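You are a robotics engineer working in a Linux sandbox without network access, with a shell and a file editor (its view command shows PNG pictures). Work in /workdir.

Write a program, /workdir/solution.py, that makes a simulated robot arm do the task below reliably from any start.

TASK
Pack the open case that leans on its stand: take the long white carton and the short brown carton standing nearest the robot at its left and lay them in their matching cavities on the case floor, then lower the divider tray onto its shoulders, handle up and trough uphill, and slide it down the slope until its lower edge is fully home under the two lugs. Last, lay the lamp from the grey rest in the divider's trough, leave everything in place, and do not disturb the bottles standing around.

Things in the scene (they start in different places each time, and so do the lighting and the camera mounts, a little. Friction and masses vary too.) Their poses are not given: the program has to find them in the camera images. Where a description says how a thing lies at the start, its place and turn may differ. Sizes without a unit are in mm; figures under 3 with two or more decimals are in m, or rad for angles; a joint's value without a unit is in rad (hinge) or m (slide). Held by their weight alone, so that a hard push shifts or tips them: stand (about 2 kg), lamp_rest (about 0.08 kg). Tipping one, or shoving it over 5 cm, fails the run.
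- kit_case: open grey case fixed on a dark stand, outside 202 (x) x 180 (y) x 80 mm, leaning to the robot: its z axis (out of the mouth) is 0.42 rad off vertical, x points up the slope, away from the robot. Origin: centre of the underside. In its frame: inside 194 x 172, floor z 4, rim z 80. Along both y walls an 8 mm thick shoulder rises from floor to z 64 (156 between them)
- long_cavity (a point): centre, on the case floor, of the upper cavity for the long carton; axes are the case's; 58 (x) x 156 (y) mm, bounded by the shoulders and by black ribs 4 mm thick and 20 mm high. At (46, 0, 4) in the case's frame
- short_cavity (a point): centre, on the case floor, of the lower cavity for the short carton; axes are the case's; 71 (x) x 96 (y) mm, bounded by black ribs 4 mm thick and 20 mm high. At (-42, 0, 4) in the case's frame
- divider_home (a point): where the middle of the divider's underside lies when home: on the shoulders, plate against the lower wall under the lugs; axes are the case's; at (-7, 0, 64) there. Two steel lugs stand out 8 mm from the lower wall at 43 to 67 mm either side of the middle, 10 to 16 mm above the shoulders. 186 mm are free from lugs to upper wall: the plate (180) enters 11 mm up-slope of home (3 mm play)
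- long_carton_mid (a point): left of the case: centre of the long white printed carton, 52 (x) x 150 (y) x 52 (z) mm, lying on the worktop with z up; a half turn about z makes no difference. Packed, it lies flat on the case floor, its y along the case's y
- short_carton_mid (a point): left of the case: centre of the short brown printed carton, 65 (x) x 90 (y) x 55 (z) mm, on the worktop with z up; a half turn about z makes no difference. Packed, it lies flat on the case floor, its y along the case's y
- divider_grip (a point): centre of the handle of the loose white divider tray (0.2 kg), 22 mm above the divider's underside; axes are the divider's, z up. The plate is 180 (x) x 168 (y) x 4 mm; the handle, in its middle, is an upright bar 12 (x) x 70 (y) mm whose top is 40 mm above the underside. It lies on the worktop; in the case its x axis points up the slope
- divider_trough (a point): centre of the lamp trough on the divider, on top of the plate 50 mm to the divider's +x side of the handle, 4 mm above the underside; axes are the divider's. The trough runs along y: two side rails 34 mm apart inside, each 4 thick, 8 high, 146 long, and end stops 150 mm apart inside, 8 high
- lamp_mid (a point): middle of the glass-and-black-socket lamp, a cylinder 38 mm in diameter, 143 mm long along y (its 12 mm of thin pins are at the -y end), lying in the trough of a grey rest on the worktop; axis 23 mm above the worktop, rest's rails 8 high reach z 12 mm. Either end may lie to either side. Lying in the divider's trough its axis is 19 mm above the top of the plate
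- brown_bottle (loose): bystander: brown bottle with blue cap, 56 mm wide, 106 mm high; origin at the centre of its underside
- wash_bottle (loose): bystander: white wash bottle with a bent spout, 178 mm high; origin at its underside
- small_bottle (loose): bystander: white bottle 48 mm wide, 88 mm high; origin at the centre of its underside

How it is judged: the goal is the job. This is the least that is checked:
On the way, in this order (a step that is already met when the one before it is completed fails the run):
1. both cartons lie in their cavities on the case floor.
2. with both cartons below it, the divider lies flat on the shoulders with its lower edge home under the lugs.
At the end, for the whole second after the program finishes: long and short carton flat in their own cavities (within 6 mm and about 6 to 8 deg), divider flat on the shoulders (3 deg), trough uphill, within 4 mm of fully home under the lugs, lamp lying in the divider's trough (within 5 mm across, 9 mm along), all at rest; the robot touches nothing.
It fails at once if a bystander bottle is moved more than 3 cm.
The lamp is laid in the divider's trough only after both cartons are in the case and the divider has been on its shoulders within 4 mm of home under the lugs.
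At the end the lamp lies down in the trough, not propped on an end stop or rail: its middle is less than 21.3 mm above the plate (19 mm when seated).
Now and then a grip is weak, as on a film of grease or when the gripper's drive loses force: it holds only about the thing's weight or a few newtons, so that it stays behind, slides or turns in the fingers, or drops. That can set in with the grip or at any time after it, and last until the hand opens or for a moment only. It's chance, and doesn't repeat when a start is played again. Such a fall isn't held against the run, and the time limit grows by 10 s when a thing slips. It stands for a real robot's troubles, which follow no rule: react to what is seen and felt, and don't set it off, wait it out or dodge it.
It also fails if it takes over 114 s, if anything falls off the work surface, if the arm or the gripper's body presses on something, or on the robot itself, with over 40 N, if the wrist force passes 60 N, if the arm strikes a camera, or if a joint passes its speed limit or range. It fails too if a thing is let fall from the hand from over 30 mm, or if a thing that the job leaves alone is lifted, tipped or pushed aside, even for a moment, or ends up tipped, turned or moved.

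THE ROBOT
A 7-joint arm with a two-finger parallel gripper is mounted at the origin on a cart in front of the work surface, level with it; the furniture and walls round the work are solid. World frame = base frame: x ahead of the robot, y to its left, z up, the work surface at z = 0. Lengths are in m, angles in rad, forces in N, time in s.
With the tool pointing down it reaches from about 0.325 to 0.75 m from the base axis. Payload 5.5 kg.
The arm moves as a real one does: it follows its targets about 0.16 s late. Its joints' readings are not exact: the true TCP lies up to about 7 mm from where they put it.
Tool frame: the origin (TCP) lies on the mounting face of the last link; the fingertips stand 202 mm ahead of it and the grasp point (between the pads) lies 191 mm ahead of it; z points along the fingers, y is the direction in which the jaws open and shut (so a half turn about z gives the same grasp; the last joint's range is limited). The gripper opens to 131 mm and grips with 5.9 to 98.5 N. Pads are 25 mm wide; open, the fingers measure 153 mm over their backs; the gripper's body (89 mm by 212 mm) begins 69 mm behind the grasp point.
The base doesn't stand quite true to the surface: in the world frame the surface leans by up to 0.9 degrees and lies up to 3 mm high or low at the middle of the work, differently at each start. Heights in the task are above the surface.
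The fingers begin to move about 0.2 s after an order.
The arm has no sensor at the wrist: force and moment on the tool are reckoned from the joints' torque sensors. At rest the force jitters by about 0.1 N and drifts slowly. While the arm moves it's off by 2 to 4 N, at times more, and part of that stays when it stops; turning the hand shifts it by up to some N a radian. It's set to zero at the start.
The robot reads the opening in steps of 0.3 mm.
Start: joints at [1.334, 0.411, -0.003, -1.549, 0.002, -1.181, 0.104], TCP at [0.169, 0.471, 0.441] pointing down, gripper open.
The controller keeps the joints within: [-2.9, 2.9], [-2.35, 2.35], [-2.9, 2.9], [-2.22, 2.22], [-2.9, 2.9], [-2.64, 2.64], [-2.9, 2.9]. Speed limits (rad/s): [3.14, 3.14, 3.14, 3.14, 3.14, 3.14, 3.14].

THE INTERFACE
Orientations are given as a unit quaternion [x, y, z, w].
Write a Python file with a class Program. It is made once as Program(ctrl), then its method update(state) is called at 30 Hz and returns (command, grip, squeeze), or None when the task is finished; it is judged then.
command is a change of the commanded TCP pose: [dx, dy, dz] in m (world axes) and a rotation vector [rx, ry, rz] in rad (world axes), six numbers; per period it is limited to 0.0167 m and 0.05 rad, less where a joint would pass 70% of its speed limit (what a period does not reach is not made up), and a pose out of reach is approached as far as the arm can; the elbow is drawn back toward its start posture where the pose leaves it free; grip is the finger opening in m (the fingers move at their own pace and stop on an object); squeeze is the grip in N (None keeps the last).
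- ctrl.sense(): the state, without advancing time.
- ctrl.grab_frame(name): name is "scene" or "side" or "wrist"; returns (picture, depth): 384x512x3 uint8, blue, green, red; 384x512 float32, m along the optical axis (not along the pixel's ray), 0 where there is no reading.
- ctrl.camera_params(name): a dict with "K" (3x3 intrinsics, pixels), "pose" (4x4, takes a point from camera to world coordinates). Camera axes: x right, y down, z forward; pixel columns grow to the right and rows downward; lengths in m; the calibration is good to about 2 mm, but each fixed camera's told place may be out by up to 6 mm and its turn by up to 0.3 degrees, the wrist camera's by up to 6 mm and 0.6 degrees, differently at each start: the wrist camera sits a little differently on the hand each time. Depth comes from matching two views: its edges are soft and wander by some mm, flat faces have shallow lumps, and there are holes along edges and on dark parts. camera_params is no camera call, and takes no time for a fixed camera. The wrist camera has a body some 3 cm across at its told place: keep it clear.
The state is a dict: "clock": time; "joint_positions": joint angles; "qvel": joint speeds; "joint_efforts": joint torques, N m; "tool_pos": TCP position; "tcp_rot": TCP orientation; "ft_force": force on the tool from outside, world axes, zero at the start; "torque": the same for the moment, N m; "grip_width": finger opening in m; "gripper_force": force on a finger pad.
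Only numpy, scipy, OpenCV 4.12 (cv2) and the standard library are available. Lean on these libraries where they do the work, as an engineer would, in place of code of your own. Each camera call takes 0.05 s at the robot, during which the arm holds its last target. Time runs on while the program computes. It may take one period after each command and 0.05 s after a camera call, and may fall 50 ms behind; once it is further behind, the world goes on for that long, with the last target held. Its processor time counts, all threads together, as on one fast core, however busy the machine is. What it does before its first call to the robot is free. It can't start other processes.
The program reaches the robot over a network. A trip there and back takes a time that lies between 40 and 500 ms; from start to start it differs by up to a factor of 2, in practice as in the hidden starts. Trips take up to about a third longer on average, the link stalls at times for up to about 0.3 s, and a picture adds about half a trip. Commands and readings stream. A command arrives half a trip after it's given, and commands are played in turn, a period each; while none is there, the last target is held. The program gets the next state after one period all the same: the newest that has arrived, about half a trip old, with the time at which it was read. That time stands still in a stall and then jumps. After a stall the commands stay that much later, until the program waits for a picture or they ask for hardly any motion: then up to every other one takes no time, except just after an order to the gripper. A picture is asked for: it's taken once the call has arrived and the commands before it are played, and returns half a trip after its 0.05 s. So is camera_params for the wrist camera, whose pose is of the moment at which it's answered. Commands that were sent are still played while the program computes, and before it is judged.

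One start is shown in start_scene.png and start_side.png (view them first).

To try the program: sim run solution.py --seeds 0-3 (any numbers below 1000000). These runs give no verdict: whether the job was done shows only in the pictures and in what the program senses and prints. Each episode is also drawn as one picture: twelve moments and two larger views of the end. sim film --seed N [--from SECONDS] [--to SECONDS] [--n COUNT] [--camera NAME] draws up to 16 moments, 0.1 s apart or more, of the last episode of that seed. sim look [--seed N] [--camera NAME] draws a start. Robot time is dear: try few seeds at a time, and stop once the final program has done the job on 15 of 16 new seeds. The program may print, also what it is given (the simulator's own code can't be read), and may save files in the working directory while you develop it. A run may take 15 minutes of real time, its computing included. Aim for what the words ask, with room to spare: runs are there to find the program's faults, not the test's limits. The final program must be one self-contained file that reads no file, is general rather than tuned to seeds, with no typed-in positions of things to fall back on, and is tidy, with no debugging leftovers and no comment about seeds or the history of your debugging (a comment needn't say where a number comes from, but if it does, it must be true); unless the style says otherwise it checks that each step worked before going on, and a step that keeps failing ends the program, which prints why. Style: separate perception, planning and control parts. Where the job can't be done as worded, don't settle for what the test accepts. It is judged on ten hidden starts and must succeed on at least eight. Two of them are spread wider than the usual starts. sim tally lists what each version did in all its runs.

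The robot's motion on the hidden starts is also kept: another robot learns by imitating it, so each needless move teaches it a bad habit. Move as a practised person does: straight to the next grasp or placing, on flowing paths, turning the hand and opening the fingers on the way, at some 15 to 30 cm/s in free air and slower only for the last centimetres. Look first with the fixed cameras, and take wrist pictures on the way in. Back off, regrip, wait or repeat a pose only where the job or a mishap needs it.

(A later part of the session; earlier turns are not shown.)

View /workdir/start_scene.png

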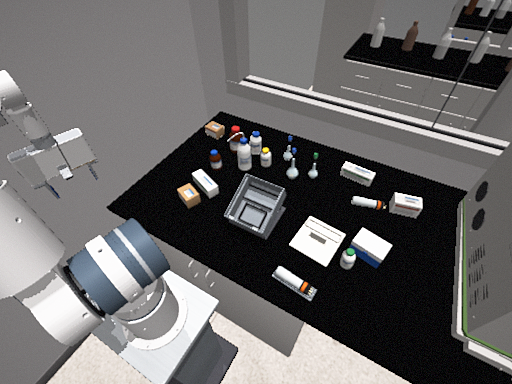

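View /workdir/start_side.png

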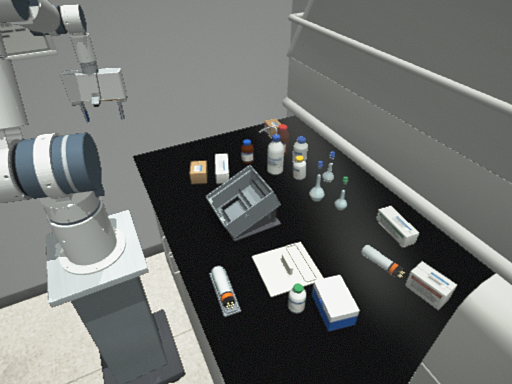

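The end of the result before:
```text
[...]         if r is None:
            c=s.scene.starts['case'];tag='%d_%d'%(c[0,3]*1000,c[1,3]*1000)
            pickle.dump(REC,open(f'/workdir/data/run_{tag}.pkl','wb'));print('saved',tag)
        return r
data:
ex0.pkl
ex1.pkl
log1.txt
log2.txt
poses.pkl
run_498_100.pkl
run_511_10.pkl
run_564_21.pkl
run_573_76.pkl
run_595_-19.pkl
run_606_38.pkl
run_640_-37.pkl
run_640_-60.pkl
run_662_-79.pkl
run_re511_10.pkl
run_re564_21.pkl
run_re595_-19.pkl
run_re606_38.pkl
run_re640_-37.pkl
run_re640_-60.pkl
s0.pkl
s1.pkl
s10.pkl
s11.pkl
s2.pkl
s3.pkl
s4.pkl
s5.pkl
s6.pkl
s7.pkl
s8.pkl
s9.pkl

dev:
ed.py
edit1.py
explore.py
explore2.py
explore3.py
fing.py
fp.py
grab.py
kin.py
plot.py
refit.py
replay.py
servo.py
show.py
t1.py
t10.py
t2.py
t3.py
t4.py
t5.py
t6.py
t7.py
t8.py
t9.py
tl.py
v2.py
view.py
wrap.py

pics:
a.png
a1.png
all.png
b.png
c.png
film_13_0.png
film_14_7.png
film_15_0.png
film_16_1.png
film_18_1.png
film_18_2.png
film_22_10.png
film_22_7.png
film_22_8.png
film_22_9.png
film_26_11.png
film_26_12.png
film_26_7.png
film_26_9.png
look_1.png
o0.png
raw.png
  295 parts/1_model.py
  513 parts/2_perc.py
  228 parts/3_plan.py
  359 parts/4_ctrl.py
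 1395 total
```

```bash
cd /workdir && sed -n 45,225p parts/2_perc.py; cat dev/tl.py dev/replay.py dev/show.py dev/fp.py
```

```bash
cd /workdir && sim tally; sim --help 2>&1 | head -40
```

```text
        seen = ndimage.map_coordinates(self.least_depth if surely else self.depth,
                                       [rows, columns], order=0)
        return np.where((seen > 0) & np.isfinite(seen), seen - depth, np.nan)

    def tones_at(self, points):
        columns, rows, _ = self.project(points)
        return cv2.remap(self.image, columns.astype(np.float32), rows.astype(np.float32),
                         cv2.INTER_LINEAR, borderMode=cv2.BORDER_REPLICATE)


def thinned(points, count):
    return points[::max(1, len(points) // count)]


def in_work_area(points):
    radius = np.hypot(points[:, 0], points[:, 1])
    return (points[:, 0] > 0.2) & (radius > WORK_RADIUS[0]) & (radius < WORK_RADIUS[1])


def fit_worktop(points):
    """Coefficients (a, b, c) of the worktop z = a x + b y + c; None if too little is seen."""
    points = thinned(points[(points[:, 0] > 0.25) & (np.abs(points[:, 2]) < 0.03)], 4000)
    if len(points) < 1000:
        return None
    design = np.column_stack([points[:, :2], np.ones(len(points))])
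    plane = np.array([0.0, 0.0, np.median(points[:, 2])])
    for band in (0.015, 0.008, 0.004, 0.003):
        near = np.abs(design @ plane - points[:, 2]) < band
        plane = np.linalg.lstsq(design[near], points[near, 2], rcond=None)[0]
    return plane


def height_over(plane, points):
    return points[..., 2] - points[..., :2] @ plane[:2] - plane[2]


def is_brown(colours):
    blue, green, red = colours.T
    return (red > 1.25 * blue + 5) & (green > 0.62 * red) & (red > 50)


def is_orange(colours):
    blue, green, red = colours.T
    return (red > 2 * blue) & (green < 0.62 * red) & (green > 0.3 * red) & (red > 90)


def is_white(colours):
    return (colours.min(axis=1) > 95) & (colours.min(axis=1) > 0.8 * colours.max(axis=1))


def clusters(points, gap=2 * CELL, least=25):
    """Groups of points that hang together when seen from above."""
    if len(points) < least:
        return []
    cells = tuple(((points[:, :2] - points[:, :2].min(axis=0)) / gap).astype(int).T)
    grid = np.zeros(np.max(cells, axis=1) + 1, bool)
    grid[cells] = True
    labels = ndimage.label(grid, np.ones((3, 3)))[0][cells]
    return [points[labels == k] for k in np.flatnonzero(np.bincount(labels) >= least)]


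def bounding_rectangle(points, up=Z):
    """Pose (y along the longer side, z up) and (short, long) sides of a flat patch."""
    plane = frame(np.median(points, axis=0), Y, up)
    flat = apply(inv(plane), points)[:, :2].astype(np.float32)
    centre, sides, degrees = cv2.minAreaRect(flat)
    yaw = np.radians(degrees) + (np.pi / 2 if sides[0] > sides[1] else 0)
    return plane @ shift(*centre) @ turn(yaw * Z), np.sort(sides)


def match_surface(shape, index, points):
    """The points' feet on the faces of the given skin samples, the way to them, and how far."""
    normals = shape.normals[index]
    above = np.sum((points - shape.skin[index]) * normals, axis=1, keepdims=True)
    feet = np.clip(points - above * normals, shape.face_low[index], shape.face_high[index])
    return feet, unit(points - feet), np.linalg.norm(points - feet, axis=1)


def depth_steps(behind, offsets):
    """For each profile across a contour, where its depth falls away; NaN if it does not."""
    drop = behind[:, -1:]
    before = np.mean(behind < drop / 2, axis=1)
    holes = np.mean(np.isnan(behind), axis=1)
    clean = (behind[:, 0] < 2 * MM) & (drop[:, 0] > 15 * MM) & (holes < 0.35)
    return np.where(clean, offsets[0] + np.ptp(offsets) * (before + holes / 2), np.nan)


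def match_outline(shape, pose, view, reach):
    """Contour points, their outward directions, and how far out the picture shows an edge.

    Colour edges are the sharper, but may be a shadow's, so the one nearest the depth step is
    taken, or failing a step the one nearest the contour, or failing a colour edge the step.
    """
    points, outward, shade = shape.outline(apply(inv(pose), view.eye))
    clear = np.ones(len(points), bool)
    for side in (2 * MM, reach + 1 * MM):
        clear &= ~(view.behind(apply(pose, points + side * outward)) < -10 * MM)
    points, outward, shade = points[clear], outward[clear], shade[clear]
    if len(points) == 0:
        return points, outward, np.zeros(0)
    offsets = np.arange(-reach - 1 * MM, reach + 1.1 * MM, 0.25 * MM)
    profiles = apply(pose, points[:, None] + offsets[:, None] * outward[:, None])
    steps = depth_steps(view.behind(profiles[:, ::2]), offsets[::2])
    slope = ndimage.gaussian_filter1d(view.tones_at(profiles), 2, axis=1, order=1, mode="nearest")
    strength = np.where(shade[:, None] == 0, np.abs(slope).mean(axis=2),
                        -shade[:, None] * slope.mean(axis=2))
    peaks = (strength > 1.2) & (strength == ndimage.maximum_filter1d(strength, 3, axis=1))
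    apart = np.where(np.isnan(steps[:, None]), offsets / reach, (offsets - steps[:, None]) / (1.5 * MM))
    merit = (peaks & (np.abs(apart) < 1)) * np.sqrt(np.abs(strength)) * np.exp(-2 * apart ** 2)
    edges = np.where(merit.max(axis=1) > 0, offsets[merit.argmax(axis=1)], steps)
    found = np.isfinite(edges)
    return points[found], outward[found], edges[found]


def fit_pose(shape, guess, views, points, gates, level=False, contour=False):
    """Robust least-squares pose of a shape from depth points and, if asked, colour edges.

    gates is the largest mismatch allowed in each round; level keeps the guess's lean.
    """
    points = thinned(points[shape.in_bounds(apply(inv(guess), points), gates[0])], 1000)
    facing = np.flatnonzero(np.any([shape.facing(apply(inv(guess), view.eye)) for view in views], 0))
    tree = cKDTree(shape.skin[facing], balanced_tree=False)
    lean = 1e-6 if level else 0.1
    damping = np.diag(1 / np.array([0.01, 0.01, 0.01, lean, lean, 0.1]) ** 2)
    pose = guess.copy()
    for gate in gates:
        local = apply(inv(pose), points)
        terms = [(*match_surface(shape, facing[tree.query(local)[1]], local),
                  max(gate, 3 * MM), 3 * MM)]
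        if contour and gate < 9 * MM:
            terms.append((*match_outline(shape, pose, views[0], gate), gate, 0.7 * MM))
        hessian, gradient = damping.copy(), np.zeros(6)
        for at, direction, error, limit, noise in terms:
            rows = np.hstack([direction @ pose[:3, :3].T,
                              np.cross(at, direction) @ pose[:3, :3].T])
            weight = (np.maximum(1 - (error / limit) ** 2, 0) / noise) ** 2
            hessian += rows.T @ (rows * weight[:, None])
            gradient += rows.T @ (weight * error)
        change = np.linalg.solve(hessian, gradient)
        pose[:3, 3] += change[:3]
        pose[:3, :3] = turn(change[3:])[:3, :3] @ pose[:3, :3]
    return pose


WIDE = np.array([30, 30, 25, 25, 20, 20, 15, 15, 12, 10, 10, 8, 8]) * MM
FINE = np.array([18, 15, 12, 8, 6, 4.5, 3.5, 2.5, 2, 2]) * MM


def agreement(shape, pose, view, tolerance=3 * MM):
    """Of the shape's faces that nothing hides, the share the depth picture confirms.

    It is zero when too little of the shape is in sight to tell.
    """
    eye = apply(inv(pose), view.eye)
    squarely = np.sum(unit(eye - shape.skin) * shape.normals, axis=1) > 0.45
    points = apply(pose, shape.skin[squarely])
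    confirmed = np.sum(np.abs(view.behind(points)) <= tolerance)
    refuted = np.sum(view.behind(points, surely=True) > tolerance)
    return confirmed / (confirmed + refuted) if confirmed > min(0.15 * len(points), 100) else 0.0


def explained(shape, pose, points, tolerance):
    """Which points belong to the shape."""
    local = apply(inv(pose), points)
    near = shape.in_bounds(local, tolerance)
    near[near] = shape.outside(local[near]) < tolerance
    return near


def find_case(views, points, heights):
    """The case is the widest tall thing in reach; its heading is tried all round the front."""
    tall = points[(heights > 0.03) & in_work_area(points)]
    corner = tall[:, :2].min(axis=0)
    cells = tuple(((tall[:, :2] - corner) / (2 * CELL)).astype(int).T)
    grid = np.zeros(np.max(cells, axis=1) + 1)
    grid[cells] = 1
    density = ndimage.gaussian_filter(grid, 0.05 / (2 * CELL), mode="constant")
    middle = corner + 2 * CELL * np.array(np.unravel_index(density.argmax(), grid.shape))
    near = thinned(tall[np.linalg.norm(tall[:, :2] - middle, axis=1) < 0.17], 500)
    centre = shift(*middle, np.median(near[:, 2]))
    tries = [fit_pose(CASE, centre @ turn(yaw * Z) @ turn(-CASE_LEAN * Y) @ shift(z=-CASE_RIM / 2),
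import pickle,sys
exec(open('solution.py').read())
np.set_printoptions(precision=1,suppress=True,linewidth=200)
R=pickle.load(open(f'data/run_{sys.argv[1]}.pkl','rb'));a,b=float(sys.argv[2]),float(sys.argv[3]);stp=int(sys.argv[4]) if len(sys.argv)>4 else 2
C=[f[3] for f in R['fits'] if f[1]=='case' and R['views'][f[0]][5]['clock']<a+.5];C=C[-1] if C else np.eye(4)
for st,T,o,t in R['states'][::stp]:
    if a<st['clock']<b:
        H=shift(*st['tool_pos']);H[:3,:3]=Rotation.from_quat(st['tcp_rot']).as_matrix();H=H@shift(z=.191)
        print(f"{st['clock']:.2f}",(inv(C)@T)[:3,3]*1000,(inv(C)@H)[:3,3]*1000,'F',st['ft_force']@C[:3,:3],round(o*1000,1),round(st['grip_width']*1000,1),round(st['gripper_force'],1),'rot',rotation_between(T,H)@C[:3,:3]*1000,np.round(st['joint_positions'],2).tolist())
# re-run the perception over a recorded run, with the same calls as live
import pickle,sys,time
exec(open('solution.py').read())
np.set_printoptions(precision=1,suppress=True,linewidth=200)
IT={i.name:i for i in ITEMS}
for tag in sys.argv[1:]:
    R=pickle.load(open(f'data/run_{tag}.pkl','rb'));print('==',tag)
    sc=Scene([View(*f) for f in R['fixed'][:2]]);new=[];held=None
    for j,(im,dp,K,P,H,st) in enumerate(R['views']):
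        t=time.process_time()
        v=View(im,dp,K,P,nearest=.11);v.keep(~on_hand(apply(inv(H),v.points),st['grip_width']));sc.take_in(v)
        F=[f for f in R['fits'] if f[0]==j];o=f'{j:2d} '
        if st['gripper_force']>3:
            n,g=F[0][1:3];sc.poses[n]=None
            G=sc.measure_held(IT[n],H,Grasp(inv(g)@H,0,0),v);p=H@inv(G.hand);new.append((j,n,g,p,1));c0=sc.poses['case']
            o+=f"held {n[:5]} hand-frame shift {((p[:3,3]-g[:3,3])@H[:3,:3])*1000} case {sc.measure('case',v)}";held=n
            o+=f" {(inv(c0@shift(z=.08))@sc.poses['case']@shift(z=.08))[:3,3]*1000}"
        elif F[0][1] in('case',) or (F[0][1]=='divider' and held=='lamp'):
            n=held;old=[f[3] for f in R['fits'] if f[1]==n and f[0]<j][-1]
            sc.poses[n]=sc.poses[IT[n].host]@(IT[n].seat if n=='divider' else IT[n].let_go)@turn(np.pi*Z*(old[:3,0]@sc.poses['case'][:3,0]<0));c0=sc.poses['case']
            o+=f"check case {sc.measure('case',v)} {(inv(c0@shift(z=.08))@sc.poses['case']@shift(z=.08))[:3,3]*1000} {agreement(CASE,sc.poses['case'],v):.2f}"
            for m in [n]+(['short carton'] if n=='long carton' and sc.in_case(sc.poses['short carton']) else []):
                o+=f" {m[:5]} {sc.measure(m,v)} {sc.seat_error(IT[m])*[1,1,1,1000]}";new.append((j,m,c0,sc.poses[m],1))
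        else:
            n=F[0][1];sc.poses[n]=F[0][2];ok=sc.measure(n,v);pk=choose_pick(IT[n],sc,H)
            o+=f"pick {n[:5]} {ok} {(inv(F[0][3])@sc.poses[n])[:3,3]*1000} cost {pk.grasp.cost:.2f} open {pk.opening*1000:.0f}"
            if pk.grasp.cost>0:
                h=sc.poses[n]@min(IT[n].grasps[:len(IT[n].grasps)],key=lambda g:g.cost+angle_between(sc.poses[n]@g.hand,H)).hand
                ob=sc.without(sc.cloud,[n],.008)
                for z in (0,.04):
                    L=apply(inv(raised(h,z*Z)),ob);d=distance_to_hand(L,pk.opening);m=(d<[.005,.005,.014,.014]).any(1)
                    o+=f'\n      near {m.sum()} {np.round(L[m][:4]*1000).tolist()} reach {reachable(h)}'
            sc.forget(n)
        new.append((j,'case',None,sc.poses['case'],1))
        print(o,f'{time.process_time()-t:.2f}s')
    R['fits']=new;pickle.dump(R,open(f'data/run_re{tag}.pkl','wb'))
import pickle,sys
exec(open('solution.py').read())
R=pickle.load(open(f'data/run_{sys.argv[1]}.pkl','rb'))
idx=[int(a) for a in sys.argv[2].split(',')] if len(sys.argv)>2 else range(len(R['views']))
out=[];k=3 if len(idx)<=6 else 1.9
for i in idx:
    im,dp,K,P,H,st=R['views'][i];v=View(im,dp,K,P)
    big=cv2.resize(im[:270],None,fx=k,fy=k,interpolation=cv2.INTER_CUBIC)
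    for j,n,g,p,s in R['fits']:
        if j!=i or s<.5:continue
        e,u,r=match_outline(SHAPES[n],p,v,.002)
        for pts,col in ((e,(0,0,255)),(e+u*r[:,None],(0,255,0))):
            if len(pts)==0:continue
            c,rw,_=v.project(apply(p,pts))
            for a,b in zip(c,rw): cv2.circle(big,(int((a+.5)*k),int((b+.5)*k)),1,col,-1)
    big=big[:,int(90*k):int(420*k)].copy();cv2.putText(big,f"{i} t={st['clock']:.1f}",(5,25),0,.8,(0,255,255),2);out.append(big)
n=2 if len(idx)<=6 else 3
while len(out)%n: out.append(out[0]*0)
cv2.imwrite('pics/a.png',np.vstack([np.hstack(out[i:i+n]) for i in range(0,len(out),n)]))
import pickle,sys
sys.path.insert(0,'dev');from plot import *
exec(open('solution.py').read())
out=[]
for tag in sys.argv[1:]:
    R=pickle.load(open(f'data/run_{tag}.pkl','rb'));S=R['states']
    t=np.array([s[0]['clock'] for s in S]);F=np.array([s[0]['ft_force'] for s in S]);W=np.array([[s[0]['grip_width']*100,s[0]['gripper_force']] for s in S])
    V=np.array([np.linalg.norm((kinematics(s[0]['joint_positions'])[1]@s[0]['qvel'])[:3]) for s in S]);z=np.array([kinematics(s[0]['joint_positions'])[0][2,3] for s in S])
    out+=[plot(t,np.c_[F,W],30,tag+' F, w, gf'),plot(t,np.c_[V,z]-.2,.2,'speed, z 0..0.4')]
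cv2.imwrite('pics/b.png',np.vstack(out))
```

```text
version 1, dev/grab.py: 1 runs, on seeds 0; peak wrist force 1 N, highest fall 0 mm, largest shift of a thing to be left alone 0 mm
version 2, dev/grab.py: 11 runs, on seeds 1-11; peak wrist force 1 N, highest fall 0 mm, largest shift of a thing to be left alone 1 mm
version 3, dev/explore.py: 1 runs, on seeds 0; peak wrist force 2 N, highest fall 0 mm, largest shift of a thing to be left alone 0 mm
version 4, dev/explore2.py: 1 runs, on seeds 7; peak wrist force 26 N, highest fall 0 mm, largest shift of a thing to be left alone 0 mm
version 5, dev/wrap.py: 1 runs, on seeds 0; peak wrist force 49 N, highest fall 0 mm, largest shift of a thing to be left alone 0 mm
version 6, dev/explore3.py: 1 runs, on seeds 1; peak wrist force 3 N, highest fall 0 mm, largest shift of a thing to be left alone 0 mm
version 7, dev/wrap.py: 2 runs, on seeds 1-2; peak wrist force 31 N, highest fall 1 mm, largest shift of a thing to be left alone 2 mm
version 8, dev/wrap.py: 8 runs, on seeds 7-12; peak wrist force 30 N, highest fall 1 mm, largest shift of a thing to be left alone 1 mm
The program as it stands hasn't run.
usage: sim [-h] {run,look,film,tally} ...

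positional arguments:
  {run,look,film,tally}

options:
  -h, --help            show this help message and exit
```

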